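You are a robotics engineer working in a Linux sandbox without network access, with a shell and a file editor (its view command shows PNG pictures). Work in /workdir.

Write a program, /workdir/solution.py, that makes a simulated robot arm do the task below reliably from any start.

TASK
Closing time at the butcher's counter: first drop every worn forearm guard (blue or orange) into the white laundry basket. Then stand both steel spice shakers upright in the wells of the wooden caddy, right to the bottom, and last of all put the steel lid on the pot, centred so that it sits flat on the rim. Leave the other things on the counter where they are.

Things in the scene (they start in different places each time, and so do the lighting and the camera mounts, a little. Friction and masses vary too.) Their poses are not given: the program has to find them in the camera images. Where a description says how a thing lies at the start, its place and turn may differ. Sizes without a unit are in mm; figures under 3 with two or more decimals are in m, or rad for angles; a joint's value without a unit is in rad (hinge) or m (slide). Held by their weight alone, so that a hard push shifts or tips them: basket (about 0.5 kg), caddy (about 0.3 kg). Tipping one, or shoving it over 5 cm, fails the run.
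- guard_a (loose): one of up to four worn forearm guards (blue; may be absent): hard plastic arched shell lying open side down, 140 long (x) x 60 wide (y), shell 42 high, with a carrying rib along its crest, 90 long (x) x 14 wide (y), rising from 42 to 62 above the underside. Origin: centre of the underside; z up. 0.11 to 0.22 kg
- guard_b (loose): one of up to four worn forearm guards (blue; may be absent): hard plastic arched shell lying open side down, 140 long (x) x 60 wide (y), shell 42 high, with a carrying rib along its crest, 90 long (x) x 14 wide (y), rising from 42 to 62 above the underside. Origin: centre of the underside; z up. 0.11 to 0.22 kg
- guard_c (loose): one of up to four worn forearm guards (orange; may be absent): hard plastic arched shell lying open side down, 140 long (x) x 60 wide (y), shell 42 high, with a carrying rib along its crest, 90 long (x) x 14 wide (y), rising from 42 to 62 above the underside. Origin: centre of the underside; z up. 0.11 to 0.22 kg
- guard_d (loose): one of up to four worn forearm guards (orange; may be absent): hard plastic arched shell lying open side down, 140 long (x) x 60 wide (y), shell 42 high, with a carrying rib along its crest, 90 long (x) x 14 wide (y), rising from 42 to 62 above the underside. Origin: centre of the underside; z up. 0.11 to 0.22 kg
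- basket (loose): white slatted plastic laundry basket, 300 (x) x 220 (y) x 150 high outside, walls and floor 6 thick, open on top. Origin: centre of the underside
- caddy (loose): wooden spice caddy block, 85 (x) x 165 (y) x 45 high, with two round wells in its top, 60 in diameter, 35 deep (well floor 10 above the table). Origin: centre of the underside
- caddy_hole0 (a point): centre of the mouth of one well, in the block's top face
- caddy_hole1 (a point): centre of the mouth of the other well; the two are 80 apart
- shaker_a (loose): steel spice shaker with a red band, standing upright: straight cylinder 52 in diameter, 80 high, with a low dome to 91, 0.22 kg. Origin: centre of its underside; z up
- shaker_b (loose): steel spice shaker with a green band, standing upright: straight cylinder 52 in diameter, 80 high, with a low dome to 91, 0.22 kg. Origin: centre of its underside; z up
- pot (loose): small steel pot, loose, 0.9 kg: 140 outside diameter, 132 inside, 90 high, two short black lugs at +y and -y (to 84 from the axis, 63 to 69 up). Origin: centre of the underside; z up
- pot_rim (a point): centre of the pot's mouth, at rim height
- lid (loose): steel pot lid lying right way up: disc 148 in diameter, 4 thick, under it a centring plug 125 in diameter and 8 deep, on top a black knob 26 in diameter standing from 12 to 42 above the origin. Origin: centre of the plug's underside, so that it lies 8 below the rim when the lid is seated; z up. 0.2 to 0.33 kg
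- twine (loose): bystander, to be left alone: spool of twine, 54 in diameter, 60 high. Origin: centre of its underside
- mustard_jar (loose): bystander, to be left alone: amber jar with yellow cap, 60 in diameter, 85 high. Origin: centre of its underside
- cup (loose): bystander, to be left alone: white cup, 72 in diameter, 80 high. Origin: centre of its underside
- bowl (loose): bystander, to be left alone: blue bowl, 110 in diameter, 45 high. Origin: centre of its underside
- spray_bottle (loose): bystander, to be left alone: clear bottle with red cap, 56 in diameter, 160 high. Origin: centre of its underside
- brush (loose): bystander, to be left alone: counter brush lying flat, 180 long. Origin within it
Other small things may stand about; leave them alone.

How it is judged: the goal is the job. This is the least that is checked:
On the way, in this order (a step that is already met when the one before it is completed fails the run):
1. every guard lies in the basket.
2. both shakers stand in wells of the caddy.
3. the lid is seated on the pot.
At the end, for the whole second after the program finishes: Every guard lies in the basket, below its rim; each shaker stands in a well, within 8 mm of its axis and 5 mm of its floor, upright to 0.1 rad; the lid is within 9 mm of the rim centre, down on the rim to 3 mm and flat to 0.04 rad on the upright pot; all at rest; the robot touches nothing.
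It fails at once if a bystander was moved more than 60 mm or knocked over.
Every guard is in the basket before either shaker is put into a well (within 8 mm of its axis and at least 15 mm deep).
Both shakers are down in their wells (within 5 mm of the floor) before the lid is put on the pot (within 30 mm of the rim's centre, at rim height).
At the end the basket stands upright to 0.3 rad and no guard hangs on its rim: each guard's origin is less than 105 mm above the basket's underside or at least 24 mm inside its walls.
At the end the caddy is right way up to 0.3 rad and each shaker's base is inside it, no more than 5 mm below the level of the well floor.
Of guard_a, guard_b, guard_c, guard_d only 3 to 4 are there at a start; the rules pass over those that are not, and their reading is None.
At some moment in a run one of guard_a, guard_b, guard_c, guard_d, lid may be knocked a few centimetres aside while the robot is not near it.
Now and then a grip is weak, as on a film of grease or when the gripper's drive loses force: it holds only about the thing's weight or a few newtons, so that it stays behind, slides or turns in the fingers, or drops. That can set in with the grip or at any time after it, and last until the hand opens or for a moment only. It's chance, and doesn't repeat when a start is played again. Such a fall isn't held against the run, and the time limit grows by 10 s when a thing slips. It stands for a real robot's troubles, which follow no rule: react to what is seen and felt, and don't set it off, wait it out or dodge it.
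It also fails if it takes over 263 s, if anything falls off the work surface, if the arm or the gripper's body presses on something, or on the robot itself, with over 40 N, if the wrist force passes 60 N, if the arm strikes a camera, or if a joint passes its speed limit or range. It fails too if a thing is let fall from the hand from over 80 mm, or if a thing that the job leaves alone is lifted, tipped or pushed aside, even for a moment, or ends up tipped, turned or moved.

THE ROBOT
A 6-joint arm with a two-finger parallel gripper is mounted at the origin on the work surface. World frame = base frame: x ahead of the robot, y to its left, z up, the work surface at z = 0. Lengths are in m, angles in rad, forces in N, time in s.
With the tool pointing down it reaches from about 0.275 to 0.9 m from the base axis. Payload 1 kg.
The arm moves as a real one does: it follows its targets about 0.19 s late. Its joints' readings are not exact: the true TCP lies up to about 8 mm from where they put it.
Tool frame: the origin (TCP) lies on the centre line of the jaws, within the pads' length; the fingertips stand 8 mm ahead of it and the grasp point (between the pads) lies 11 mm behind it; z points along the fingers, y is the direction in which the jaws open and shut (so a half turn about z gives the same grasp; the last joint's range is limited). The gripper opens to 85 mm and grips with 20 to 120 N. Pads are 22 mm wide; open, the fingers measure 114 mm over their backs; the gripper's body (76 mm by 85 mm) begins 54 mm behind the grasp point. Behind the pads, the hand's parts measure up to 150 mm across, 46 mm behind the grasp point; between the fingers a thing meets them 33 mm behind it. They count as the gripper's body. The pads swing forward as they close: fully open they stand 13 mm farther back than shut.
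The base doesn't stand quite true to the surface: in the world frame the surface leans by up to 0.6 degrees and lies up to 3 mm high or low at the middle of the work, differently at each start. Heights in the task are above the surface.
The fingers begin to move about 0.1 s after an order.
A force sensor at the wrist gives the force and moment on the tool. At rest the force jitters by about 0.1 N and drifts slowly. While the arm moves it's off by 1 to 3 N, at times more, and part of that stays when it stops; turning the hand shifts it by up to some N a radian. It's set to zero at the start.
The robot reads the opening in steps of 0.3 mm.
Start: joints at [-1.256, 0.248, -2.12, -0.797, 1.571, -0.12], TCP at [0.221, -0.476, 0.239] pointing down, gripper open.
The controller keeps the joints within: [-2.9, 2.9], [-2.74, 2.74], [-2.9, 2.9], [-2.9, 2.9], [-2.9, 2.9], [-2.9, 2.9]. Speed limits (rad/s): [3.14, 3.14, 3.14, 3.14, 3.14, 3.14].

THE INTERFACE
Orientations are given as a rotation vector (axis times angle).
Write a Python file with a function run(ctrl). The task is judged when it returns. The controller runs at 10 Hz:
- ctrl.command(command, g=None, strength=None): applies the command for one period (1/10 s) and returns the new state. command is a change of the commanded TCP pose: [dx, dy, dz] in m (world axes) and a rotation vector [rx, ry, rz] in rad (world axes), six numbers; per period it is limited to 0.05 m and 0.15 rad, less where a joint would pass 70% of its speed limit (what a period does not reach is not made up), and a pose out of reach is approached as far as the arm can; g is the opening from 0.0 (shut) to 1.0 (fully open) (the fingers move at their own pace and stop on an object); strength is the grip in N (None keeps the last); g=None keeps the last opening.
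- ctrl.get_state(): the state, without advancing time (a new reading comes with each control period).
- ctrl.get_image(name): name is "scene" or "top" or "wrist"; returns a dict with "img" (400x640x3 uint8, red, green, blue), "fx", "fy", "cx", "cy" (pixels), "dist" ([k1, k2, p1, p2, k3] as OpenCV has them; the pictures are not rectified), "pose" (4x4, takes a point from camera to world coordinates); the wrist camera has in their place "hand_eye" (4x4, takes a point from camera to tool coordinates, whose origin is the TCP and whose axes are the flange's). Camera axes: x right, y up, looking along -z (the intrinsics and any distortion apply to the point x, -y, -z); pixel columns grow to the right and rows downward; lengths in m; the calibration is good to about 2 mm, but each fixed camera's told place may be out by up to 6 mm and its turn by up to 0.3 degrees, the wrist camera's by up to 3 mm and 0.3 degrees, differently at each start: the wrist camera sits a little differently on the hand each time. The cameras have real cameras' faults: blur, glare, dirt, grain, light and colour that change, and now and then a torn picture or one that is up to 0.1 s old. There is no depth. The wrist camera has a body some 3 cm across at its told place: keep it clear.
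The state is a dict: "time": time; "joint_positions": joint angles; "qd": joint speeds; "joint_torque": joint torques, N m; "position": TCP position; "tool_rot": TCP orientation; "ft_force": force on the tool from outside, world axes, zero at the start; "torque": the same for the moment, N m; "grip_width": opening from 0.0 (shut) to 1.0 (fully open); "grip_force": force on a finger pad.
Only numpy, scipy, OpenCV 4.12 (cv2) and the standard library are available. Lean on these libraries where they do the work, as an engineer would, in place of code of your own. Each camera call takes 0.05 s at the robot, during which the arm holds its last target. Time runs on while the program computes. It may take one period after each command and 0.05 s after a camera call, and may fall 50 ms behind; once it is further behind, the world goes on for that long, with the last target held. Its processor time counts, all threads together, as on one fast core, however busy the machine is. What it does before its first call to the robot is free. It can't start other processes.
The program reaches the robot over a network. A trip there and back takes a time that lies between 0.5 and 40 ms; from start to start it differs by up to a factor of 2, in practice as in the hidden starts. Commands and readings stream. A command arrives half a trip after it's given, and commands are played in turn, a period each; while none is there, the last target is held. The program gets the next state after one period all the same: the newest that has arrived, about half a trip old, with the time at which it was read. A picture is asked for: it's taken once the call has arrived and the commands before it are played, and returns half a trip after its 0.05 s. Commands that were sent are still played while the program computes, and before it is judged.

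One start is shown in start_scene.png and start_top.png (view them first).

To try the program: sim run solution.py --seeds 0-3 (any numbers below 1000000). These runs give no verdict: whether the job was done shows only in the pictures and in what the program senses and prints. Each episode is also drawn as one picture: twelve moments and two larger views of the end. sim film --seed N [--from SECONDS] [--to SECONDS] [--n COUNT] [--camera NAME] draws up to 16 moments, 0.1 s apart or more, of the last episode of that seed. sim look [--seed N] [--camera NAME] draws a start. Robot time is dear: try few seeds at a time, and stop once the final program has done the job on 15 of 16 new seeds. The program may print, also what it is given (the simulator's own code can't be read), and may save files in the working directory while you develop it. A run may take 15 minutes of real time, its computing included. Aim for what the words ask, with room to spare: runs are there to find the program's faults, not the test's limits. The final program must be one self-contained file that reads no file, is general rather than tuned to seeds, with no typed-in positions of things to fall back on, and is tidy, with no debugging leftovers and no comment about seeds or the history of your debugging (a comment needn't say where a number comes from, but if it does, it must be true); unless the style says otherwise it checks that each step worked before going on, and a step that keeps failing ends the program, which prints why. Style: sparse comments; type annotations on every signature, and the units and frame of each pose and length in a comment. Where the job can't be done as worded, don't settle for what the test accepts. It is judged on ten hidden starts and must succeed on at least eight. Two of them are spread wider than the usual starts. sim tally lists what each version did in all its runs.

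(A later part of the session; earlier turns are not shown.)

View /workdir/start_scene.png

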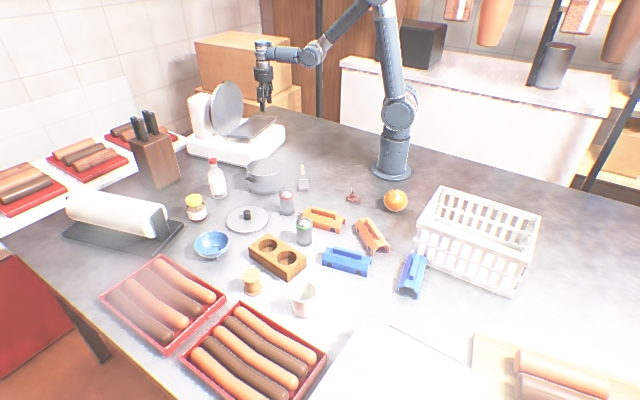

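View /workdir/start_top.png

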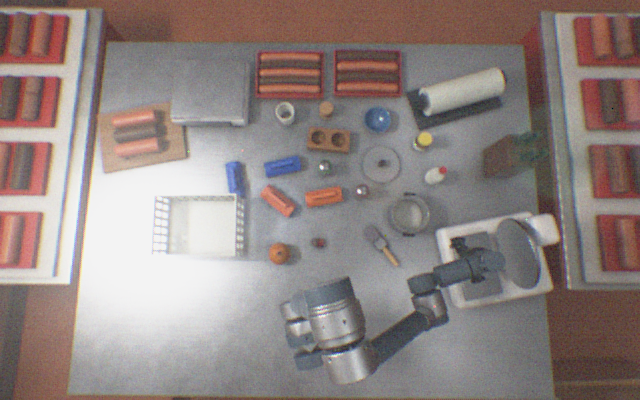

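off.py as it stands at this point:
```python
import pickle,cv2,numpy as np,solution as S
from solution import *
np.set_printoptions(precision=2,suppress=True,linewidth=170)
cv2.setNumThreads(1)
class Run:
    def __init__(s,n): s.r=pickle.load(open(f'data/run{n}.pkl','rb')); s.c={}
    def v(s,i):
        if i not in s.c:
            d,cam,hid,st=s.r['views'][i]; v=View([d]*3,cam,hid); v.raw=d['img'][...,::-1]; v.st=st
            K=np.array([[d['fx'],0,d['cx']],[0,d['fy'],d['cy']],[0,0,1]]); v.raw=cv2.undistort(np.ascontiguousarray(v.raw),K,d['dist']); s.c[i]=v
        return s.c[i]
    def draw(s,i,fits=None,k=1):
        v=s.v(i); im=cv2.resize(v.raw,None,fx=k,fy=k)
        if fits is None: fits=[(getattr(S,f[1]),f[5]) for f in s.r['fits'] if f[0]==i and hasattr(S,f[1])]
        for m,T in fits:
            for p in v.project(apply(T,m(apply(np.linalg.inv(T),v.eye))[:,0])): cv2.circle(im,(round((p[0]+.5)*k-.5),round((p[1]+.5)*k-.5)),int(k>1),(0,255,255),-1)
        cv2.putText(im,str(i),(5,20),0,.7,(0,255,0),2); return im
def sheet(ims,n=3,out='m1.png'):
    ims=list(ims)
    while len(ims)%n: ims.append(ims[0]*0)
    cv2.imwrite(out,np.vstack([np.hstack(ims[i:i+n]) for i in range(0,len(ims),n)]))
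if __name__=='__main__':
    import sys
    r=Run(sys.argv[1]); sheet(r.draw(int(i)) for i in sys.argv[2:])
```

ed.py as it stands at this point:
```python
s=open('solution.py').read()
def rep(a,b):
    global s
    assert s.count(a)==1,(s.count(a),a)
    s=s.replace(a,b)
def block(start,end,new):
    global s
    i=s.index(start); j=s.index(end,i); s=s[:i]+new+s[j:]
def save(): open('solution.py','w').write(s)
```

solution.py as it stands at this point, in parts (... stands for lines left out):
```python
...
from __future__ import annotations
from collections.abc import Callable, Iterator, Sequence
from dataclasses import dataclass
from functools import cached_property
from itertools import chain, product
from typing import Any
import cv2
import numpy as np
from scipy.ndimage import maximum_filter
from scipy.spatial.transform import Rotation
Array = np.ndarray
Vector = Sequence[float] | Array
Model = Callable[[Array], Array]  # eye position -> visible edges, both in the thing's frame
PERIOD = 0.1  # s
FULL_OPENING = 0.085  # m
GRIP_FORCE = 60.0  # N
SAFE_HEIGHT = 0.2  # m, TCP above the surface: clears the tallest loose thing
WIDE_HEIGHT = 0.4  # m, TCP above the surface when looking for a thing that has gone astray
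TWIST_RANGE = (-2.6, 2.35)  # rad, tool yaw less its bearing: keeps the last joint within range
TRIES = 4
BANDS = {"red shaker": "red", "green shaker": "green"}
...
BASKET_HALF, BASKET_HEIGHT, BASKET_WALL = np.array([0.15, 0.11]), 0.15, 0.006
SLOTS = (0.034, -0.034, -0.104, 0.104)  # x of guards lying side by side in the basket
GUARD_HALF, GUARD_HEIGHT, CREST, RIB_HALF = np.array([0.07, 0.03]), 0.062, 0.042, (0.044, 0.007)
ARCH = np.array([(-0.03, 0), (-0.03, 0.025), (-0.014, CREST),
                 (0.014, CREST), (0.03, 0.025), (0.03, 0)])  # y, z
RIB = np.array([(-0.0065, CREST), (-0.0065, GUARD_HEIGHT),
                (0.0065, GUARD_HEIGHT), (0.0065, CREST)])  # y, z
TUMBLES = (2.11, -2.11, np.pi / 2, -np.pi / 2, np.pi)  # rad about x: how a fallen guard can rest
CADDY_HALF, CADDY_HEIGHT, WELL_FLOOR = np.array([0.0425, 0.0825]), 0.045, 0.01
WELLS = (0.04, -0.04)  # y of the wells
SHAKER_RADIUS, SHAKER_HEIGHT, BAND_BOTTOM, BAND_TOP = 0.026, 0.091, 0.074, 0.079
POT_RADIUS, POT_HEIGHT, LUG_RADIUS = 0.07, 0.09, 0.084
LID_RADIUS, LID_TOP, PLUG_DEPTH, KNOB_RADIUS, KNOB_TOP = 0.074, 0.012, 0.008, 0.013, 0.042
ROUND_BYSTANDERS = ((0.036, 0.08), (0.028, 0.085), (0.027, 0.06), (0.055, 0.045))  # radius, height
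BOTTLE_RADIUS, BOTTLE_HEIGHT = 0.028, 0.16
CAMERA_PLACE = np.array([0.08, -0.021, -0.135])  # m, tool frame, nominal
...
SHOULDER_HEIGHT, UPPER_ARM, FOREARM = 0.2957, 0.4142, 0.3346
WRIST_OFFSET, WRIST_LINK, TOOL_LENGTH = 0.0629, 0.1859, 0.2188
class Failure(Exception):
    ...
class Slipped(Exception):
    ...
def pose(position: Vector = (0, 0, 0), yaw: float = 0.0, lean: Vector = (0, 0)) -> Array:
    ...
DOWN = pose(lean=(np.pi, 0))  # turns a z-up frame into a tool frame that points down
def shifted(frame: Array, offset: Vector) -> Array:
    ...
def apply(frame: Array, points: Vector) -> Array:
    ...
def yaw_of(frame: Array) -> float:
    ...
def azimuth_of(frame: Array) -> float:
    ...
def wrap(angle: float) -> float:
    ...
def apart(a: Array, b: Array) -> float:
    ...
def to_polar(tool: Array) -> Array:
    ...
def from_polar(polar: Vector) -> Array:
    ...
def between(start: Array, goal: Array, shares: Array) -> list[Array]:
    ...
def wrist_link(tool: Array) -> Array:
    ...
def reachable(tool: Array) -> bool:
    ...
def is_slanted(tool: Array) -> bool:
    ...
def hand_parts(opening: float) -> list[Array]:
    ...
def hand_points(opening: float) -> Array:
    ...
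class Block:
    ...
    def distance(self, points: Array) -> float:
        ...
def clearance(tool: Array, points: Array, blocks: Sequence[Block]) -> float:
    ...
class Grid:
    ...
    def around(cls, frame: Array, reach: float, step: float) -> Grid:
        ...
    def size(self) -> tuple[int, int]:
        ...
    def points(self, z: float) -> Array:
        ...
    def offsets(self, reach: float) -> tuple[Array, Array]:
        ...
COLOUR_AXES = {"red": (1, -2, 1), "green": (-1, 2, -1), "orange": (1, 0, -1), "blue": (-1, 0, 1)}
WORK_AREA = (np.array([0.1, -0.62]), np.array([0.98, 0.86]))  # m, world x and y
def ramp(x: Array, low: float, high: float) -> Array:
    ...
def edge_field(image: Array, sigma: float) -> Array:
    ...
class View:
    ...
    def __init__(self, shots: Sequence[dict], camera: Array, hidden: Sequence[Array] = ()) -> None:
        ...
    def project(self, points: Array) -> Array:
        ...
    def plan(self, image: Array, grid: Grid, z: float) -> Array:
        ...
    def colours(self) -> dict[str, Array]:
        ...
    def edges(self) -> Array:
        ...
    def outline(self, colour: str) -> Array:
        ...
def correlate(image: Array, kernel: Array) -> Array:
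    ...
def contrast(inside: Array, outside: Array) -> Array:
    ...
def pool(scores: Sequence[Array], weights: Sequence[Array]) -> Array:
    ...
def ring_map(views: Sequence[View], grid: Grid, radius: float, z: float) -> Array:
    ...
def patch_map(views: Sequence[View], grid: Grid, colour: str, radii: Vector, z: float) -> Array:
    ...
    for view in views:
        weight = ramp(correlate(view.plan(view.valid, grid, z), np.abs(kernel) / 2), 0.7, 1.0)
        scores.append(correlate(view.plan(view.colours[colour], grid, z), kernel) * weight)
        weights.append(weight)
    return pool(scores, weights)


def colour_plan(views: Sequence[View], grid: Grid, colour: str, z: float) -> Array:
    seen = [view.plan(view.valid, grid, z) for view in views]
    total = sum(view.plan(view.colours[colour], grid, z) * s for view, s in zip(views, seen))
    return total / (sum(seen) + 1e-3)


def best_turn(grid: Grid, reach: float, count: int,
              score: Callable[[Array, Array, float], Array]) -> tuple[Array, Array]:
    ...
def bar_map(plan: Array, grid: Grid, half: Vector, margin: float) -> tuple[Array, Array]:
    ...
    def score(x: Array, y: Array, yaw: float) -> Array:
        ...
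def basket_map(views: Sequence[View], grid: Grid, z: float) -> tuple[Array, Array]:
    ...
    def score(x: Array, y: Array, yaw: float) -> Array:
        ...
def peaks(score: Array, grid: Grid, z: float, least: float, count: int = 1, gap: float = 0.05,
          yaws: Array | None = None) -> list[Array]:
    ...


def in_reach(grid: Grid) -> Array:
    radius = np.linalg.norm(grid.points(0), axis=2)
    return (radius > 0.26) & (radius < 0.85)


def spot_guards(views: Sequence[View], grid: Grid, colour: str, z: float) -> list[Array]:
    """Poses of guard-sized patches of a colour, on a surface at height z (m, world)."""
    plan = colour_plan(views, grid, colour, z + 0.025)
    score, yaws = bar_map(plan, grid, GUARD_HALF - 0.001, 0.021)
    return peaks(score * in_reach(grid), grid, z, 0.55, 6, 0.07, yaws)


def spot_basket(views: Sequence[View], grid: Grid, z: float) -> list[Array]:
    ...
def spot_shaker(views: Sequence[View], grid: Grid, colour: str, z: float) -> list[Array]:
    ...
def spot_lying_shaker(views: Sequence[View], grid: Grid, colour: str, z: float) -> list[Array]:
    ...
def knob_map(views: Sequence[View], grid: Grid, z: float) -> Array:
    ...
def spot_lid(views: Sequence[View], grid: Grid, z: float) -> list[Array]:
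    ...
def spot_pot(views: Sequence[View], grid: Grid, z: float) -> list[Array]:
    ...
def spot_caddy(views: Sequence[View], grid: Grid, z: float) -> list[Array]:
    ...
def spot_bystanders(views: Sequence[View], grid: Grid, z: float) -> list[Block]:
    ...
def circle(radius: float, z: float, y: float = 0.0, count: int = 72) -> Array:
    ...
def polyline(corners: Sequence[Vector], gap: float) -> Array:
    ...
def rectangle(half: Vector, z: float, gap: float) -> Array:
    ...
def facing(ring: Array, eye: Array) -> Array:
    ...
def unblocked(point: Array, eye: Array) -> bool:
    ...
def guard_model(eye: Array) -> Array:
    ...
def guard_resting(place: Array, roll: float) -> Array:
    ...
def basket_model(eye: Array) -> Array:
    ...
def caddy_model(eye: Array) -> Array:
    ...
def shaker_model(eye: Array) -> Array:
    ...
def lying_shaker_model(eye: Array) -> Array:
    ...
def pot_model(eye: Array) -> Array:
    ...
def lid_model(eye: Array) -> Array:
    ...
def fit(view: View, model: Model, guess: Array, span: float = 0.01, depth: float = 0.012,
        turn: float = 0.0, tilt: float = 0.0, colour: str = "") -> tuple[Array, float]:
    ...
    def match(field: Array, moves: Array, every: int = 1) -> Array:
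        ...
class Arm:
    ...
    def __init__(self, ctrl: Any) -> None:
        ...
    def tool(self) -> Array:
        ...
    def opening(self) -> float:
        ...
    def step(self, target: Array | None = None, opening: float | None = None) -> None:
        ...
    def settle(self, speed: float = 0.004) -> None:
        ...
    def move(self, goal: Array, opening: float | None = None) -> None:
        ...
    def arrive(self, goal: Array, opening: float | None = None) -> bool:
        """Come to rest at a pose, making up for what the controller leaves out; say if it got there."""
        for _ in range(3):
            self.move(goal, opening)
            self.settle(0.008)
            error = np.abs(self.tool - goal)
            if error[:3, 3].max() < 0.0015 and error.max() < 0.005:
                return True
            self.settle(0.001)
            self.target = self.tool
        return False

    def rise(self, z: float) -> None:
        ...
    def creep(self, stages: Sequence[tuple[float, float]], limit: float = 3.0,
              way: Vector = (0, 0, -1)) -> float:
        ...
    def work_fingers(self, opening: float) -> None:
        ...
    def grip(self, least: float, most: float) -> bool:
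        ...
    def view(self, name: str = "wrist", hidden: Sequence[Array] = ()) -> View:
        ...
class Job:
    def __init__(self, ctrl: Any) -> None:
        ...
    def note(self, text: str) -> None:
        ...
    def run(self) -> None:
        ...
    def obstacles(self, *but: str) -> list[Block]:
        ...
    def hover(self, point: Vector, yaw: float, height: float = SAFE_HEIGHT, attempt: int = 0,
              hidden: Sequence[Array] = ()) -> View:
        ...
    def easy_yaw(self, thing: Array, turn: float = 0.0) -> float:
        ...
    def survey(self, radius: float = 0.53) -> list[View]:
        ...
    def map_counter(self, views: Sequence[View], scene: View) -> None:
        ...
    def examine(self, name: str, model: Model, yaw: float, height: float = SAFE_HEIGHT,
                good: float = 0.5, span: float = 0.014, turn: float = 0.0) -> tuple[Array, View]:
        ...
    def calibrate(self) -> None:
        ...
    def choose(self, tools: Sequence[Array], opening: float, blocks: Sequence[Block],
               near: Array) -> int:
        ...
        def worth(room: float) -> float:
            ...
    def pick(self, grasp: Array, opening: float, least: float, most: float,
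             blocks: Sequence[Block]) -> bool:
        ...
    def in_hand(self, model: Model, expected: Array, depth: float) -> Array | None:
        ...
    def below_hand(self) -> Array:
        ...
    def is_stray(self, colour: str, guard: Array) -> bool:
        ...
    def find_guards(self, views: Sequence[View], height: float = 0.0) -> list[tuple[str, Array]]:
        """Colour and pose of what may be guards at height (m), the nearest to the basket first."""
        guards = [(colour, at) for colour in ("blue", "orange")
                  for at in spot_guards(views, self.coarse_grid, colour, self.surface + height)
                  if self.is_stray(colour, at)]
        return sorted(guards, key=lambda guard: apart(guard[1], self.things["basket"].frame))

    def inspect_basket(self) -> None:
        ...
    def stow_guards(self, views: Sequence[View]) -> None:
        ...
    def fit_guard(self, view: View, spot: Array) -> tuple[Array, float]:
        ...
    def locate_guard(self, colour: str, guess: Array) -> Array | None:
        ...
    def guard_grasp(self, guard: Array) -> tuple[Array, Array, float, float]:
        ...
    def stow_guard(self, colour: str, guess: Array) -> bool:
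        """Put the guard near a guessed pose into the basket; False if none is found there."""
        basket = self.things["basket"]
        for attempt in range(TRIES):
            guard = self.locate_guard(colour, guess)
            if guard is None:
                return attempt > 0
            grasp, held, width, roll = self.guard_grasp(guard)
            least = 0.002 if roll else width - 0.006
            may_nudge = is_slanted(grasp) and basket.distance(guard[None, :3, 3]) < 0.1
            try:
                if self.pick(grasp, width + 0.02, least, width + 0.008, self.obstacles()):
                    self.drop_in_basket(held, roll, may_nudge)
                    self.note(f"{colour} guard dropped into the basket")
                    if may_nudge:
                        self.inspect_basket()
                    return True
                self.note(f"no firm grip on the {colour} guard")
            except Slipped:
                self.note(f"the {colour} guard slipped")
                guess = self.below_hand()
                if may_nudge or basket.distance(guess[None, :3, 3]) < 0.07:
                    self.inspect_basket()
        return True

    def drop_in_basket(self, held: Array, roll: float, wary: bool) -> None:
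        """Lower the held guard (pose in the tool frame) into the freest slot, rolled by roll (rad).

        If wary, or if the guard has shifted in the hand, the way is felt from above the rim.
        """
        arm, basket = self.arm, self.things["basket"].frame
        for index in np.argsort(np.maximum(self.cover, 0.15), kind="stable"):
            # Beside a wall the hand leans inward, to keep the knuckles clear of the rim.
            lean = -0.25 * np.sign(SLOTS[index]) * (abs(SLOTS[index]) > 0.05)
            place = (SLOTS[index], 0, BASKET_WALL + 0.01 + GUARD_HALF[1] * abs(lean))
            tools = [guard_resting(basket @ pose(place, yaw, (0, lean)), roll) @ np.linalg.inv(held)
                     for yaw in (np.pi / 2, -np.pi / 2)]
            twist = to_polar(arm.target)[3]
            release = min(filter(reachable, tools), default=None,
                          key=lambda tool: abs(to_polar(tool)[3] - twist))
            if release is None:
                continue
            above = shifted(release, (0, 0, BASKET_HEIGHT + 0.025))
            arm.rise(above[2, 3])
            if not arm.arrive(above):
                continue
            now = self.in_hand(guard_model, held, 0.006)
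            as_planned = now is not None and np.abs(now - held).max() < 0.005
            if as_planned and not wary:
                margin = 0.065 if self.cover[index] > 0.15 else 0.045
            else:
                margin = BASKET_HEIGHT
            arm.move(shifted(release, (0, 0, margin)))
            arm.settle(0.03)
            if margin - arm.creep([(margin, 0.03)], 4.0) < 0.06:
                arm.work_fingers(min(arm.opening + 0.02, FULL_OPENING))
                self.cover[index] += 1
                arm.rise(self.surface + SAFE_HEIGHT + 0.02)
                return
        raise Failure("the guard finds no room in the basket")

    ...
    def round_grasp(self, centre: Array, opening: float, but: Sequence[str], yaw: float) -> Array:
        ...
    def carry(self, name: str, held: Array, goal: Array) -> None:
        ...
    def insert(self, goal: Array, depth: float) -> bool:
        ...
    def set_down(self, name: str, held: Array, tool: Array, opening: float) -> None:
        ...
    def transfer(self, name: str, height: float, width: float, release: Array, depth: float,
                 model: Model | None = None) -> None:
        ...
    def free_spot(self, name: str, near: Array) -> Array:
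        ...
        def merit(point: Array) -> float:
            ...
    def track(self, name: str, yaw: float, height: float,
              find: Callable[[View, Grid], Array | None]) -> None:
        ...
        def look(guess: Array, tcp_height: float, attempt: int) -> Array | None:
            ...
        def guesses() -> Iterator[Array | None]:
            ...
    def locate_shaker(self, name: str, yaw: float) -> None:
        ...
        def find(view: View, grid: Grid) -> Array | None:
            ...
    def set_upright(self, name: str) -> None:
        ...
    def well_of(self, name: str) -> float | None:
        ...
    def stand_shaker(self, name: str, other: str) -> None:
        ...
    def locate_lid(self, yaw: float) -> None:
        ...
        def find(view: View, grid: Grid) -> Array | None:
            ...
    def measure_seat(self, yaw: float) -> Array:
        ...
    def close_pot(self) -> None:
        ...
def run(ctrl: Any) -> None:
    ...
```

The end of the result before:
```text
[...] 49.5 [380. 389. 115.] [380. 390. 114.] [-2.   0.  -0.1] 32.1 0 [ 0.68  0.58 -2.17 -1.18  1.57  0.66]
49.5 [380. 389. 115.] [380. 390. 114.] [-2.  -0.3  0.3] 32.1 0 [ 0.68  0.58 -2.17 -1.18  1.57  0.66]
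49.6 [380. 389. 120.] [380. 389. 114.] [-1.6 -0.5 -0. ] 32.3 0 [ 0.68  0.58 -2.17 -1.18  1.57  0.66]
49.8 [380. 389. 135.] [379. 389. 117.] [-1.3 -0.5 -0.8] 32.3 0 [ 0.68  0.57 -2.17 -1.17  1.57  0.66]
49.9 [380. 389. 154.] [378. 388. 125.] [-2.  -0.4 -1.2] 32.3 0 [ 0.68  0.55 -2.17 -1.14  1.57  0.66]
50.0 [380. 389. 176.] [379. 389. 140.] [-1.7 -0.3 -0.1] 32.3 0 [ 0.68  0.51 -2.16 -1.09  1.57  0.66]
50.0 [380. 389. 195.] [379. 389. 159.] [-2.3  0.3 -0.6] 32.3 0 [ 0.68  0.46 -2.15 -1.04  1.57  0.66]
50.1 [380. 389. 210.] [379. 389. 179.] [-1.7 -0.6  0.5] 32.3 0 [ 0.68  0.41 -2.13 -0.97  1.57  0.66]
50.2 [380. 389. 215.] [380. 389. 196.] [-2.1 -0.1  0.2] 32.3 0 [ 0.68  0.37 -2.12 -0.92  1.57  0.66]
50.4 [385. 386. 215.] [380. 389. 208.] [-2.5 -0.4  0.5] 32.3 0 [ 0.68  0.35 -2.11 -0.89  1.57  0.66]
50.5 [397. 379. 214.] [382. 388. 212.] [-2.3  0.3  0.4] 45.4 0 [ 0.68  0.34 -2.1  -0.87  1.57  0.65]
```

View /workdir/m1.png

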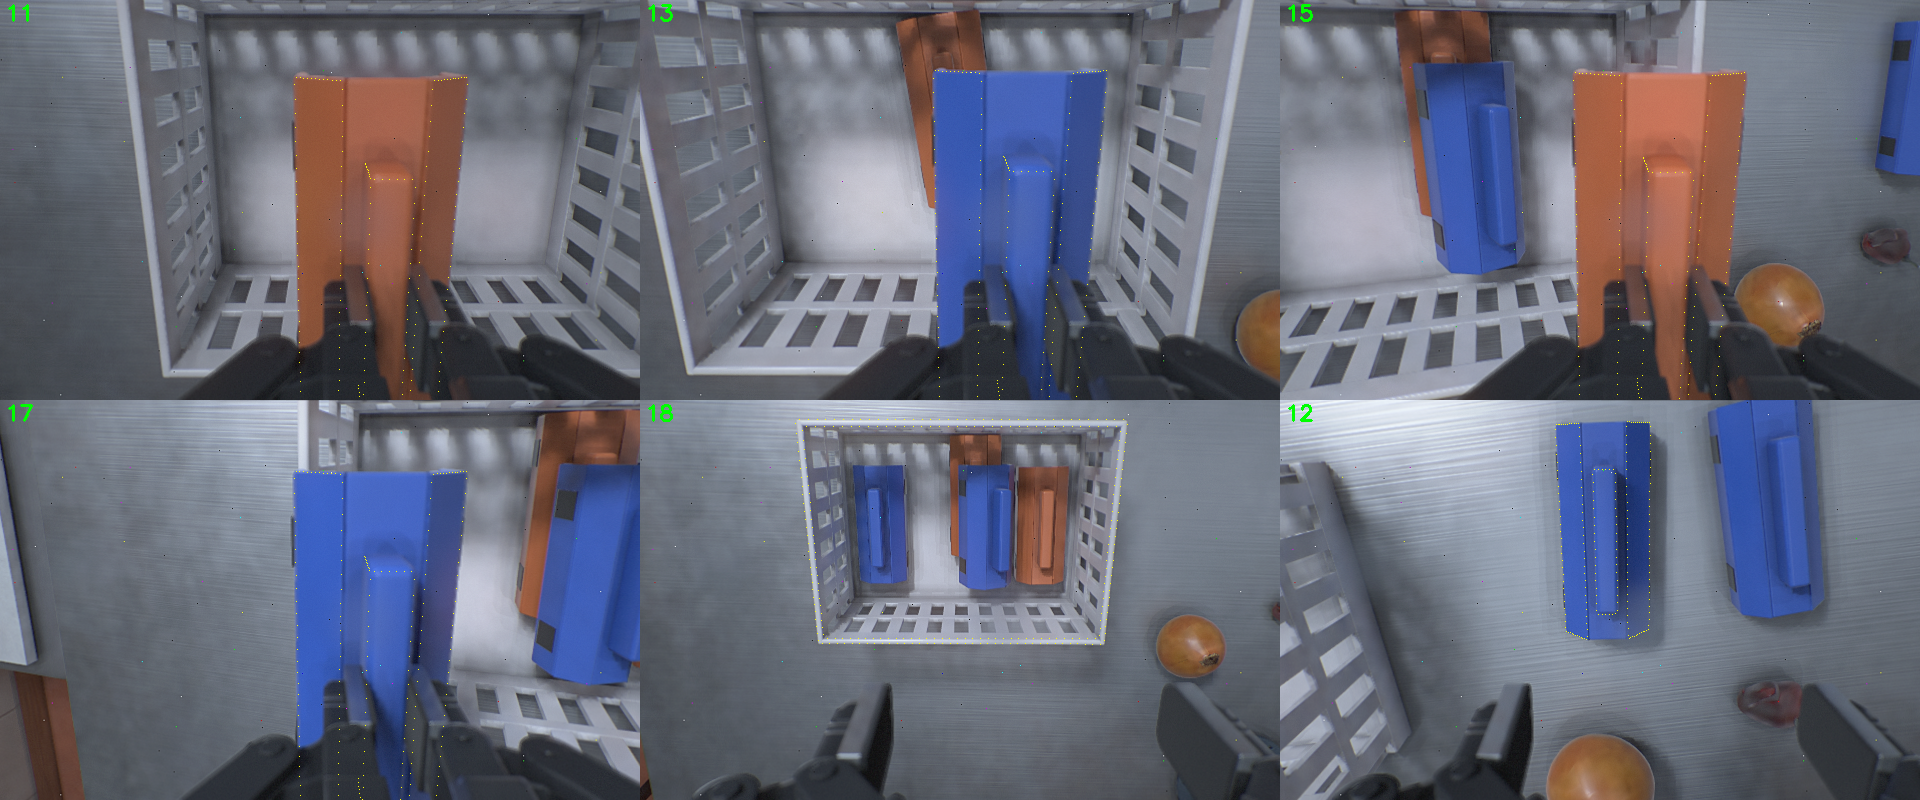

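```bash
cd /workdir; python3 - <<'E'
from off import *
out=[]
for k,ids in ((18,(2,3,4,5,6,0)),(22,range(20,25))):
    R=Run(k); vs=[R.v(i) for i in ids]; g=Grid(*WORK_AREA,.004)
    for c in ('blue','orange'):
        pl=colour_plan(vs,g,c,.02); sc,y=bar_map(pl,g,GUARD_HALF-.001,.021); sc=sc*in_reach(g)
        print(k,c,[(tuple(p[:2,3].round(2).tolist()),round(float(sc[tuple(np.round((p[:2,3]-g.low)/g.step).astype(int)[::-1])]),2)) for p in peaks(sc,g,0,.4,6,.07)])
    out.append(cv2.cvtColor(cv2.resize((pl.T[::-1,::-1]*255).astype('u1'),(640,400)),cv2.COLOR_GRAY2BGR))
a,b=Run(18),Run(22)
sheet([out[0],a.draw(4),a.draw(5),out[1],b.draw(25),b.draw(26)])
E
```

View /workdir/m1.png

```text
18 blue [((0.52, 0.32), 0.83)]
18 orange [((0.46, 0.13), 0.84), ((0.64, 0.21), 0.5)]
22 blue [((0.38, 0.52), 0.88), ((0.37, 0.39), 0.85)]
22 orange [((0.37, 0.45), 0.93), ((0.36, 0.33), 0.79), ((0.66, 0.54), 0.59), ((0.65, -0.02), 0.45)]
```

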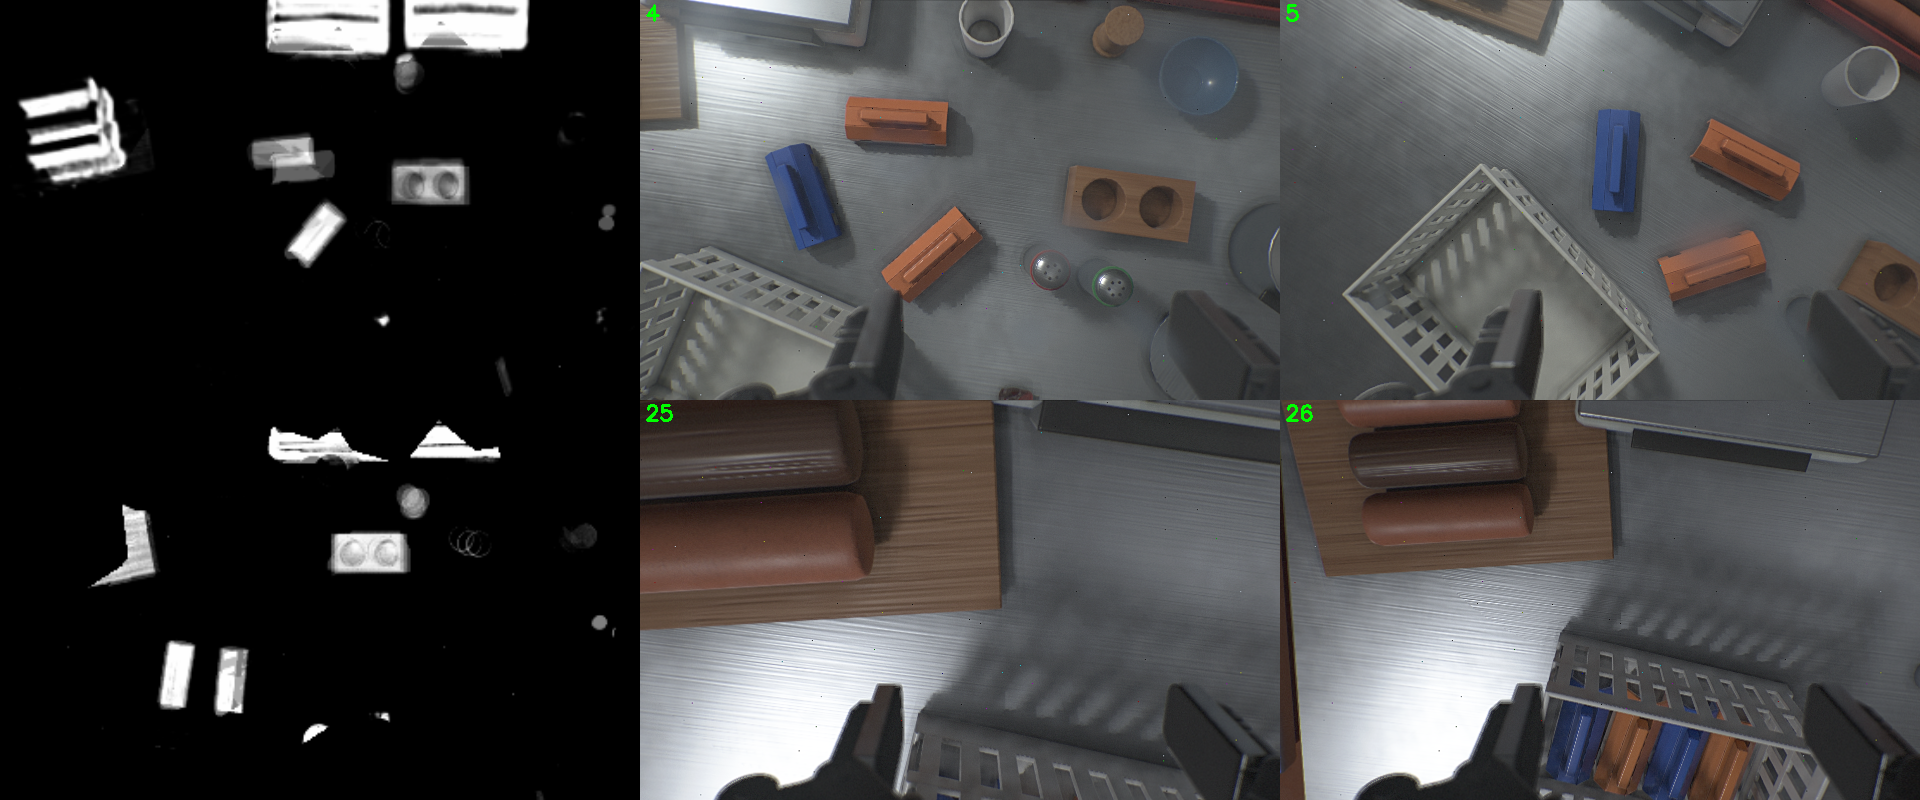

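```bash
cd /workdir; python3 - <<'E'
from ed import *
rep('''def colour_plan(views: Sequence[View], grid: Grid, colour: str, z: float) -> Array:
''','''def colour_plan(views: Sequence[View], grid: Grid, colour: str, z: float) -> Array:
    """The share of a colour on the plane at height z (m, world); middling where no view reaches."""
''')
rep("return total / (sum(seen) + 1e-3)","return (total + 0.4e-3) / (sum(seen) + 1e-3)")
rep('''def spot_guards(views: Sequence[View], grid: Grid, colour: str, z: float) -> list[Array]:''','''def spot_guards(views: Sequence[View], grid: Grid, colour: str, z: float,
                least: float = 0.55) -> list[Array]:''')
rep("grid, z, 0.55, 6, 0.07, yaws)","grid, z, least, 6, 0.07, yaws)")
block('        guards = [(colour, at) for colour in ("blue", "orange")\n','        return sorted(guards','''        grid, z, guards = self.coarse_grid, self.surface + height, []
        for colour in ("blue", "orange"):
            # A guard that the basket hides from most views may still be plain in one of them.
            spots = spot_guards(views, grid, colour, z)
            for view in views:
                spots += [at for at in spot_guards([view], grid, colour, z, 0.7)
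                          if all(apart(at, other) > 0.07 for other in spots)]
            guards += [(colour, at) for at in spots if self.is_stray(colour, at)]
''')
rep('''            if as_planned and not wary:
                margin = 0.065 if self.cover[index] > 0.15 else 0.045
            else:
                margin = BASKET_HEIGHT
''','''            brisk = as_planned and not wary and self.cover[index] <= 0.15
            margin = GUARD_HEIGHT if brisk else BASKET_HEIGHT
''')
rep('''            if margin - arm.creep([(margin, 0.03)], 4.0) < 0.06:
                arm.work_fingers(min(arm.opening + 0.02, FULL_OPENING))
                self.cover[index] += 1
                arm.rise(self.surface + SAFE_HEIGHT + 0.02)
                return
''','''            short = margin - arm.creep([(margin, 0.033)], 4.0)
            if short < 0.06:
                arm.work_fingers(min(arm.opening + 0.02, FULL_OPENING))
                self.cover[index] += 1
                arm.rise(self.surface + SAFE_HEIGHT + 0.02)
                if wary or short > 0.015:
                    self.inspect_basket()
                return
''')
rep('''                    if may_nudge:
                        self.inspect_basket()
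                    return True''','''                    return True''')
save()
E
cat > t3.py <<'E'
from off import *
import sys,time
_p=S.peaks; log=[]
def pk(score,grid,z,least,count=1,gap=.05,yaws=None):
    r=_p(score,grid,z,0,max(count,3),gap,yaws); log.append([round(float(score[tuple(np.round((p[:2,3]-grid.low)/grid.step).astype(int)[::-1])]),2) for p in r][:3]); return _p(score,grid,z,least,count,gap,yaws)
S.peaks=pk
for k in sys.argv[1:]:
    R=Run(k); j=Job.__new__(Job); j.surface=0;j.things={};j.fine_grid=Grid(*WORK_AREA,.0025);j.coarse_grid=Grid(*WORK_AREA,.004)
    vs=[R.v(i) for i in (2,3,4,5,6,0)]; log.clear(); j.map_counter(vs,R.v(1)); l=log[:6]
    t=time.time(); g=j.find_guards(vs); t=time.time()-t
    print(k,*[f'{n}{x}' for n,x in zip(('lid','pot','bask','cad','r','g'),l)],[c[0] for c,_ in g],round(t,1))
    hi=[i for i,(d,c,h,s) in enumerate(R.r['views']) if i>7 and s['position'][2]>.5][-5:]
    if hi: print('    later',[(c,a[:2,3].round(2)) for c,a in j.find_guards([R.v(i) for i in hi])])
E
python3 t3.py 0 1 2 3 4 5 12 13 14 15 16 17 18 19 20 21 22
```

```text
0 lid[0.6, 0.37, 0.27] pot[0.39, 0.36, 0.25] bask[0.36, 0.25, 0.2] cad[0.48, 0.48, 0.23] r[0.5, 0.15, 0.15] g[0.4, 0.04, 0.04] ['o', 'b', 'o'] 1.4
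    later []
1 lid[0.62, 0.38, 0.27] pot[0.44, 0.36, 0.27] bask[0.38, 0.24, 0.2] cad[0.59, 0.58, 0.25] r[0.47, 0.18, 0.15] g[0.45, 0.05, 0.04] ['o', 'b', 'b'] 1.4
    later []
2 lid[0.58, 0.35, 0.25] pot[0.37, 0.36, 0.25] bask[0.37, 0.27, 0.21] cad[0.51, 0.47, 0.29] r[0.43, 0.18, 0.16] g[0.27, 0.04, 0.04] ['o', 'b', 'o'] 1.4
    later []
3 lid[0.6, 0.35, 0.31] pot[0.38, 0.34, 0.28] bask[0.39, 0.25, 0.2] cad[0.55, 0.55, 0.23] r[0.57, 0.16, 0.14] g[0.53, 0.06, 0.06] ['o', 'b', 'o'] 1.4
    later []
4 lid[0.62, 0.35, 0.31] pot[0.42, 0.32, 0.28] bask[0.36, 0.25, 0.19] cad[0.6, 0.58, 0.25] r[0.48, 0.14, 0.13] g[0.36, 0.05, 0.05] ['o', 'o', 'b'] 1.4
    later []
5 lid[0.6, 0.35, 0.3] pot[0.36, 0.32, 0.24] bask[0.41, 0.27, 0.2] cad[0.59, 0.58, 0.24] r[0.54, 0.14, 0.13] g[0.57, 0.07, 0.05] ['b', 'b', 'o', 'o'] 1.4
    later []
12 lid[0.62, 0.37, 0.28] pot[0.38, 0.29, 0.26] bask[0.39, 0.26, 0.2] cad[0.56, 0.56, 0.34] r[0.42, 0.17, 0.16] g[0.44, 0.05, 0.04] ['b', 'o', 'b', 'o'] 1.4
    later []
13 lid[0.6, 0.38, 0.32] pot[0.35, 0.33, 0.29] bask[0.38, 0.27, 0.22] cad[0.54, 0.51, 0.31] r[0.45, 0.22, 0.13] g[0.41, 0.08, 0.06] ['b', 'o', 'b'] 1.4
    later []
14 lid[0.6, 0.36, 0.28] pot[0.4, 0.33, 0.26] bask[0.37, 0.27, 0.2] cad[0.56, 0.56, 0.36] r[0.49, 0.18, 0.13] g[0.43, 0.04, 0.04] ['o', 'b', 'b', 'o'] 1.4
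    later []
15 lid[0.62, 0.33, 0.29] pot[0.39, 0.37, 0.27] bask[0.4, 0.27, 0.22] cad[0.5, 0.5, 0.38] r[0.36, 0.18, 0.14] g[0.35, 0.04, 0.03] ['o', 'b', 'o', 'b'] 1.4
    later []
16 lid[0.6, 0.34, 0.3] pot[0.37, 0.29, 0.28] bask[0.35, 0.22, 0.22] cad[0.55, 0.53, 0.21] r[0.44, 0.29, 0.24] g[0.42, 0.05, 0.05] ['o', 'o', 'b', 'b'] 1.5
    later []
17 lid[0.61, 0.36, 0.28] pot[0.43, 0.3, 0.26] bask[0.39, 0.26, 0.21] cad[0.56, 0.55, 0.36] r[0.61, 0.21, 0.15] g[0.52, 0.07, 0.05] ['b', 'o', 'b', 'o'] 1.4
    later []
18 lid[0.58, 0.38, 0.27] pot[0.38, 0.33, 0.26] bask[0.37, 0.24, 0.18] cad[0.53, 0.52, 0.22] r[0.24, 0.18, 0.14] g[0.42, 0.06, 0.04] ['b', 'o', 'o'] 1.4
    later []
19 lid[0.63, 0.35, 0.32] pot[0.36, 0.31, 0.29] bask[0.37, 0.26, 0.25] cad[0.51, 0.51, 0.36] r[0.44, 0.17, 0.14] g[0.34, 0.04, 0.04] ['o', 'o', 'b'] 1.3
    later []
20 lid[0.59, 0.36, 0.32] pot[0.41, 0.36, 0.28] bask[0.37, 0.28, 0.2] cad[0.56, 0.55, 0.34] r[0.46, 0.14, 0.14] g[0.44, 0.05, 0.04] ['b', 'b', 'o', 'o'] 1.3
    later []
21 lid[0.58, 0.38, 0.32] pot[0.43, 0.35, 0.3] bask[0.37, 0.24, 0.22] cad[0.5, 0.48, 0.33] r[0.45, 0.16, 0.13] g[0.47, 0.05, 0.05] ['b', 'o', 'b'] 1.3
    later []
22 lid[0.63, 0.39, 0.28] pot[0.39, 0.3, 0.26] bask[0.45, 0.29, 0.22] cad[0.59, 0.58, 0.32] r[0.47, 0.16, 0.15] g[0.53, 0.06, 0.05] ['o', 'b', 'o', 'b'] 1.3
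    later []
```

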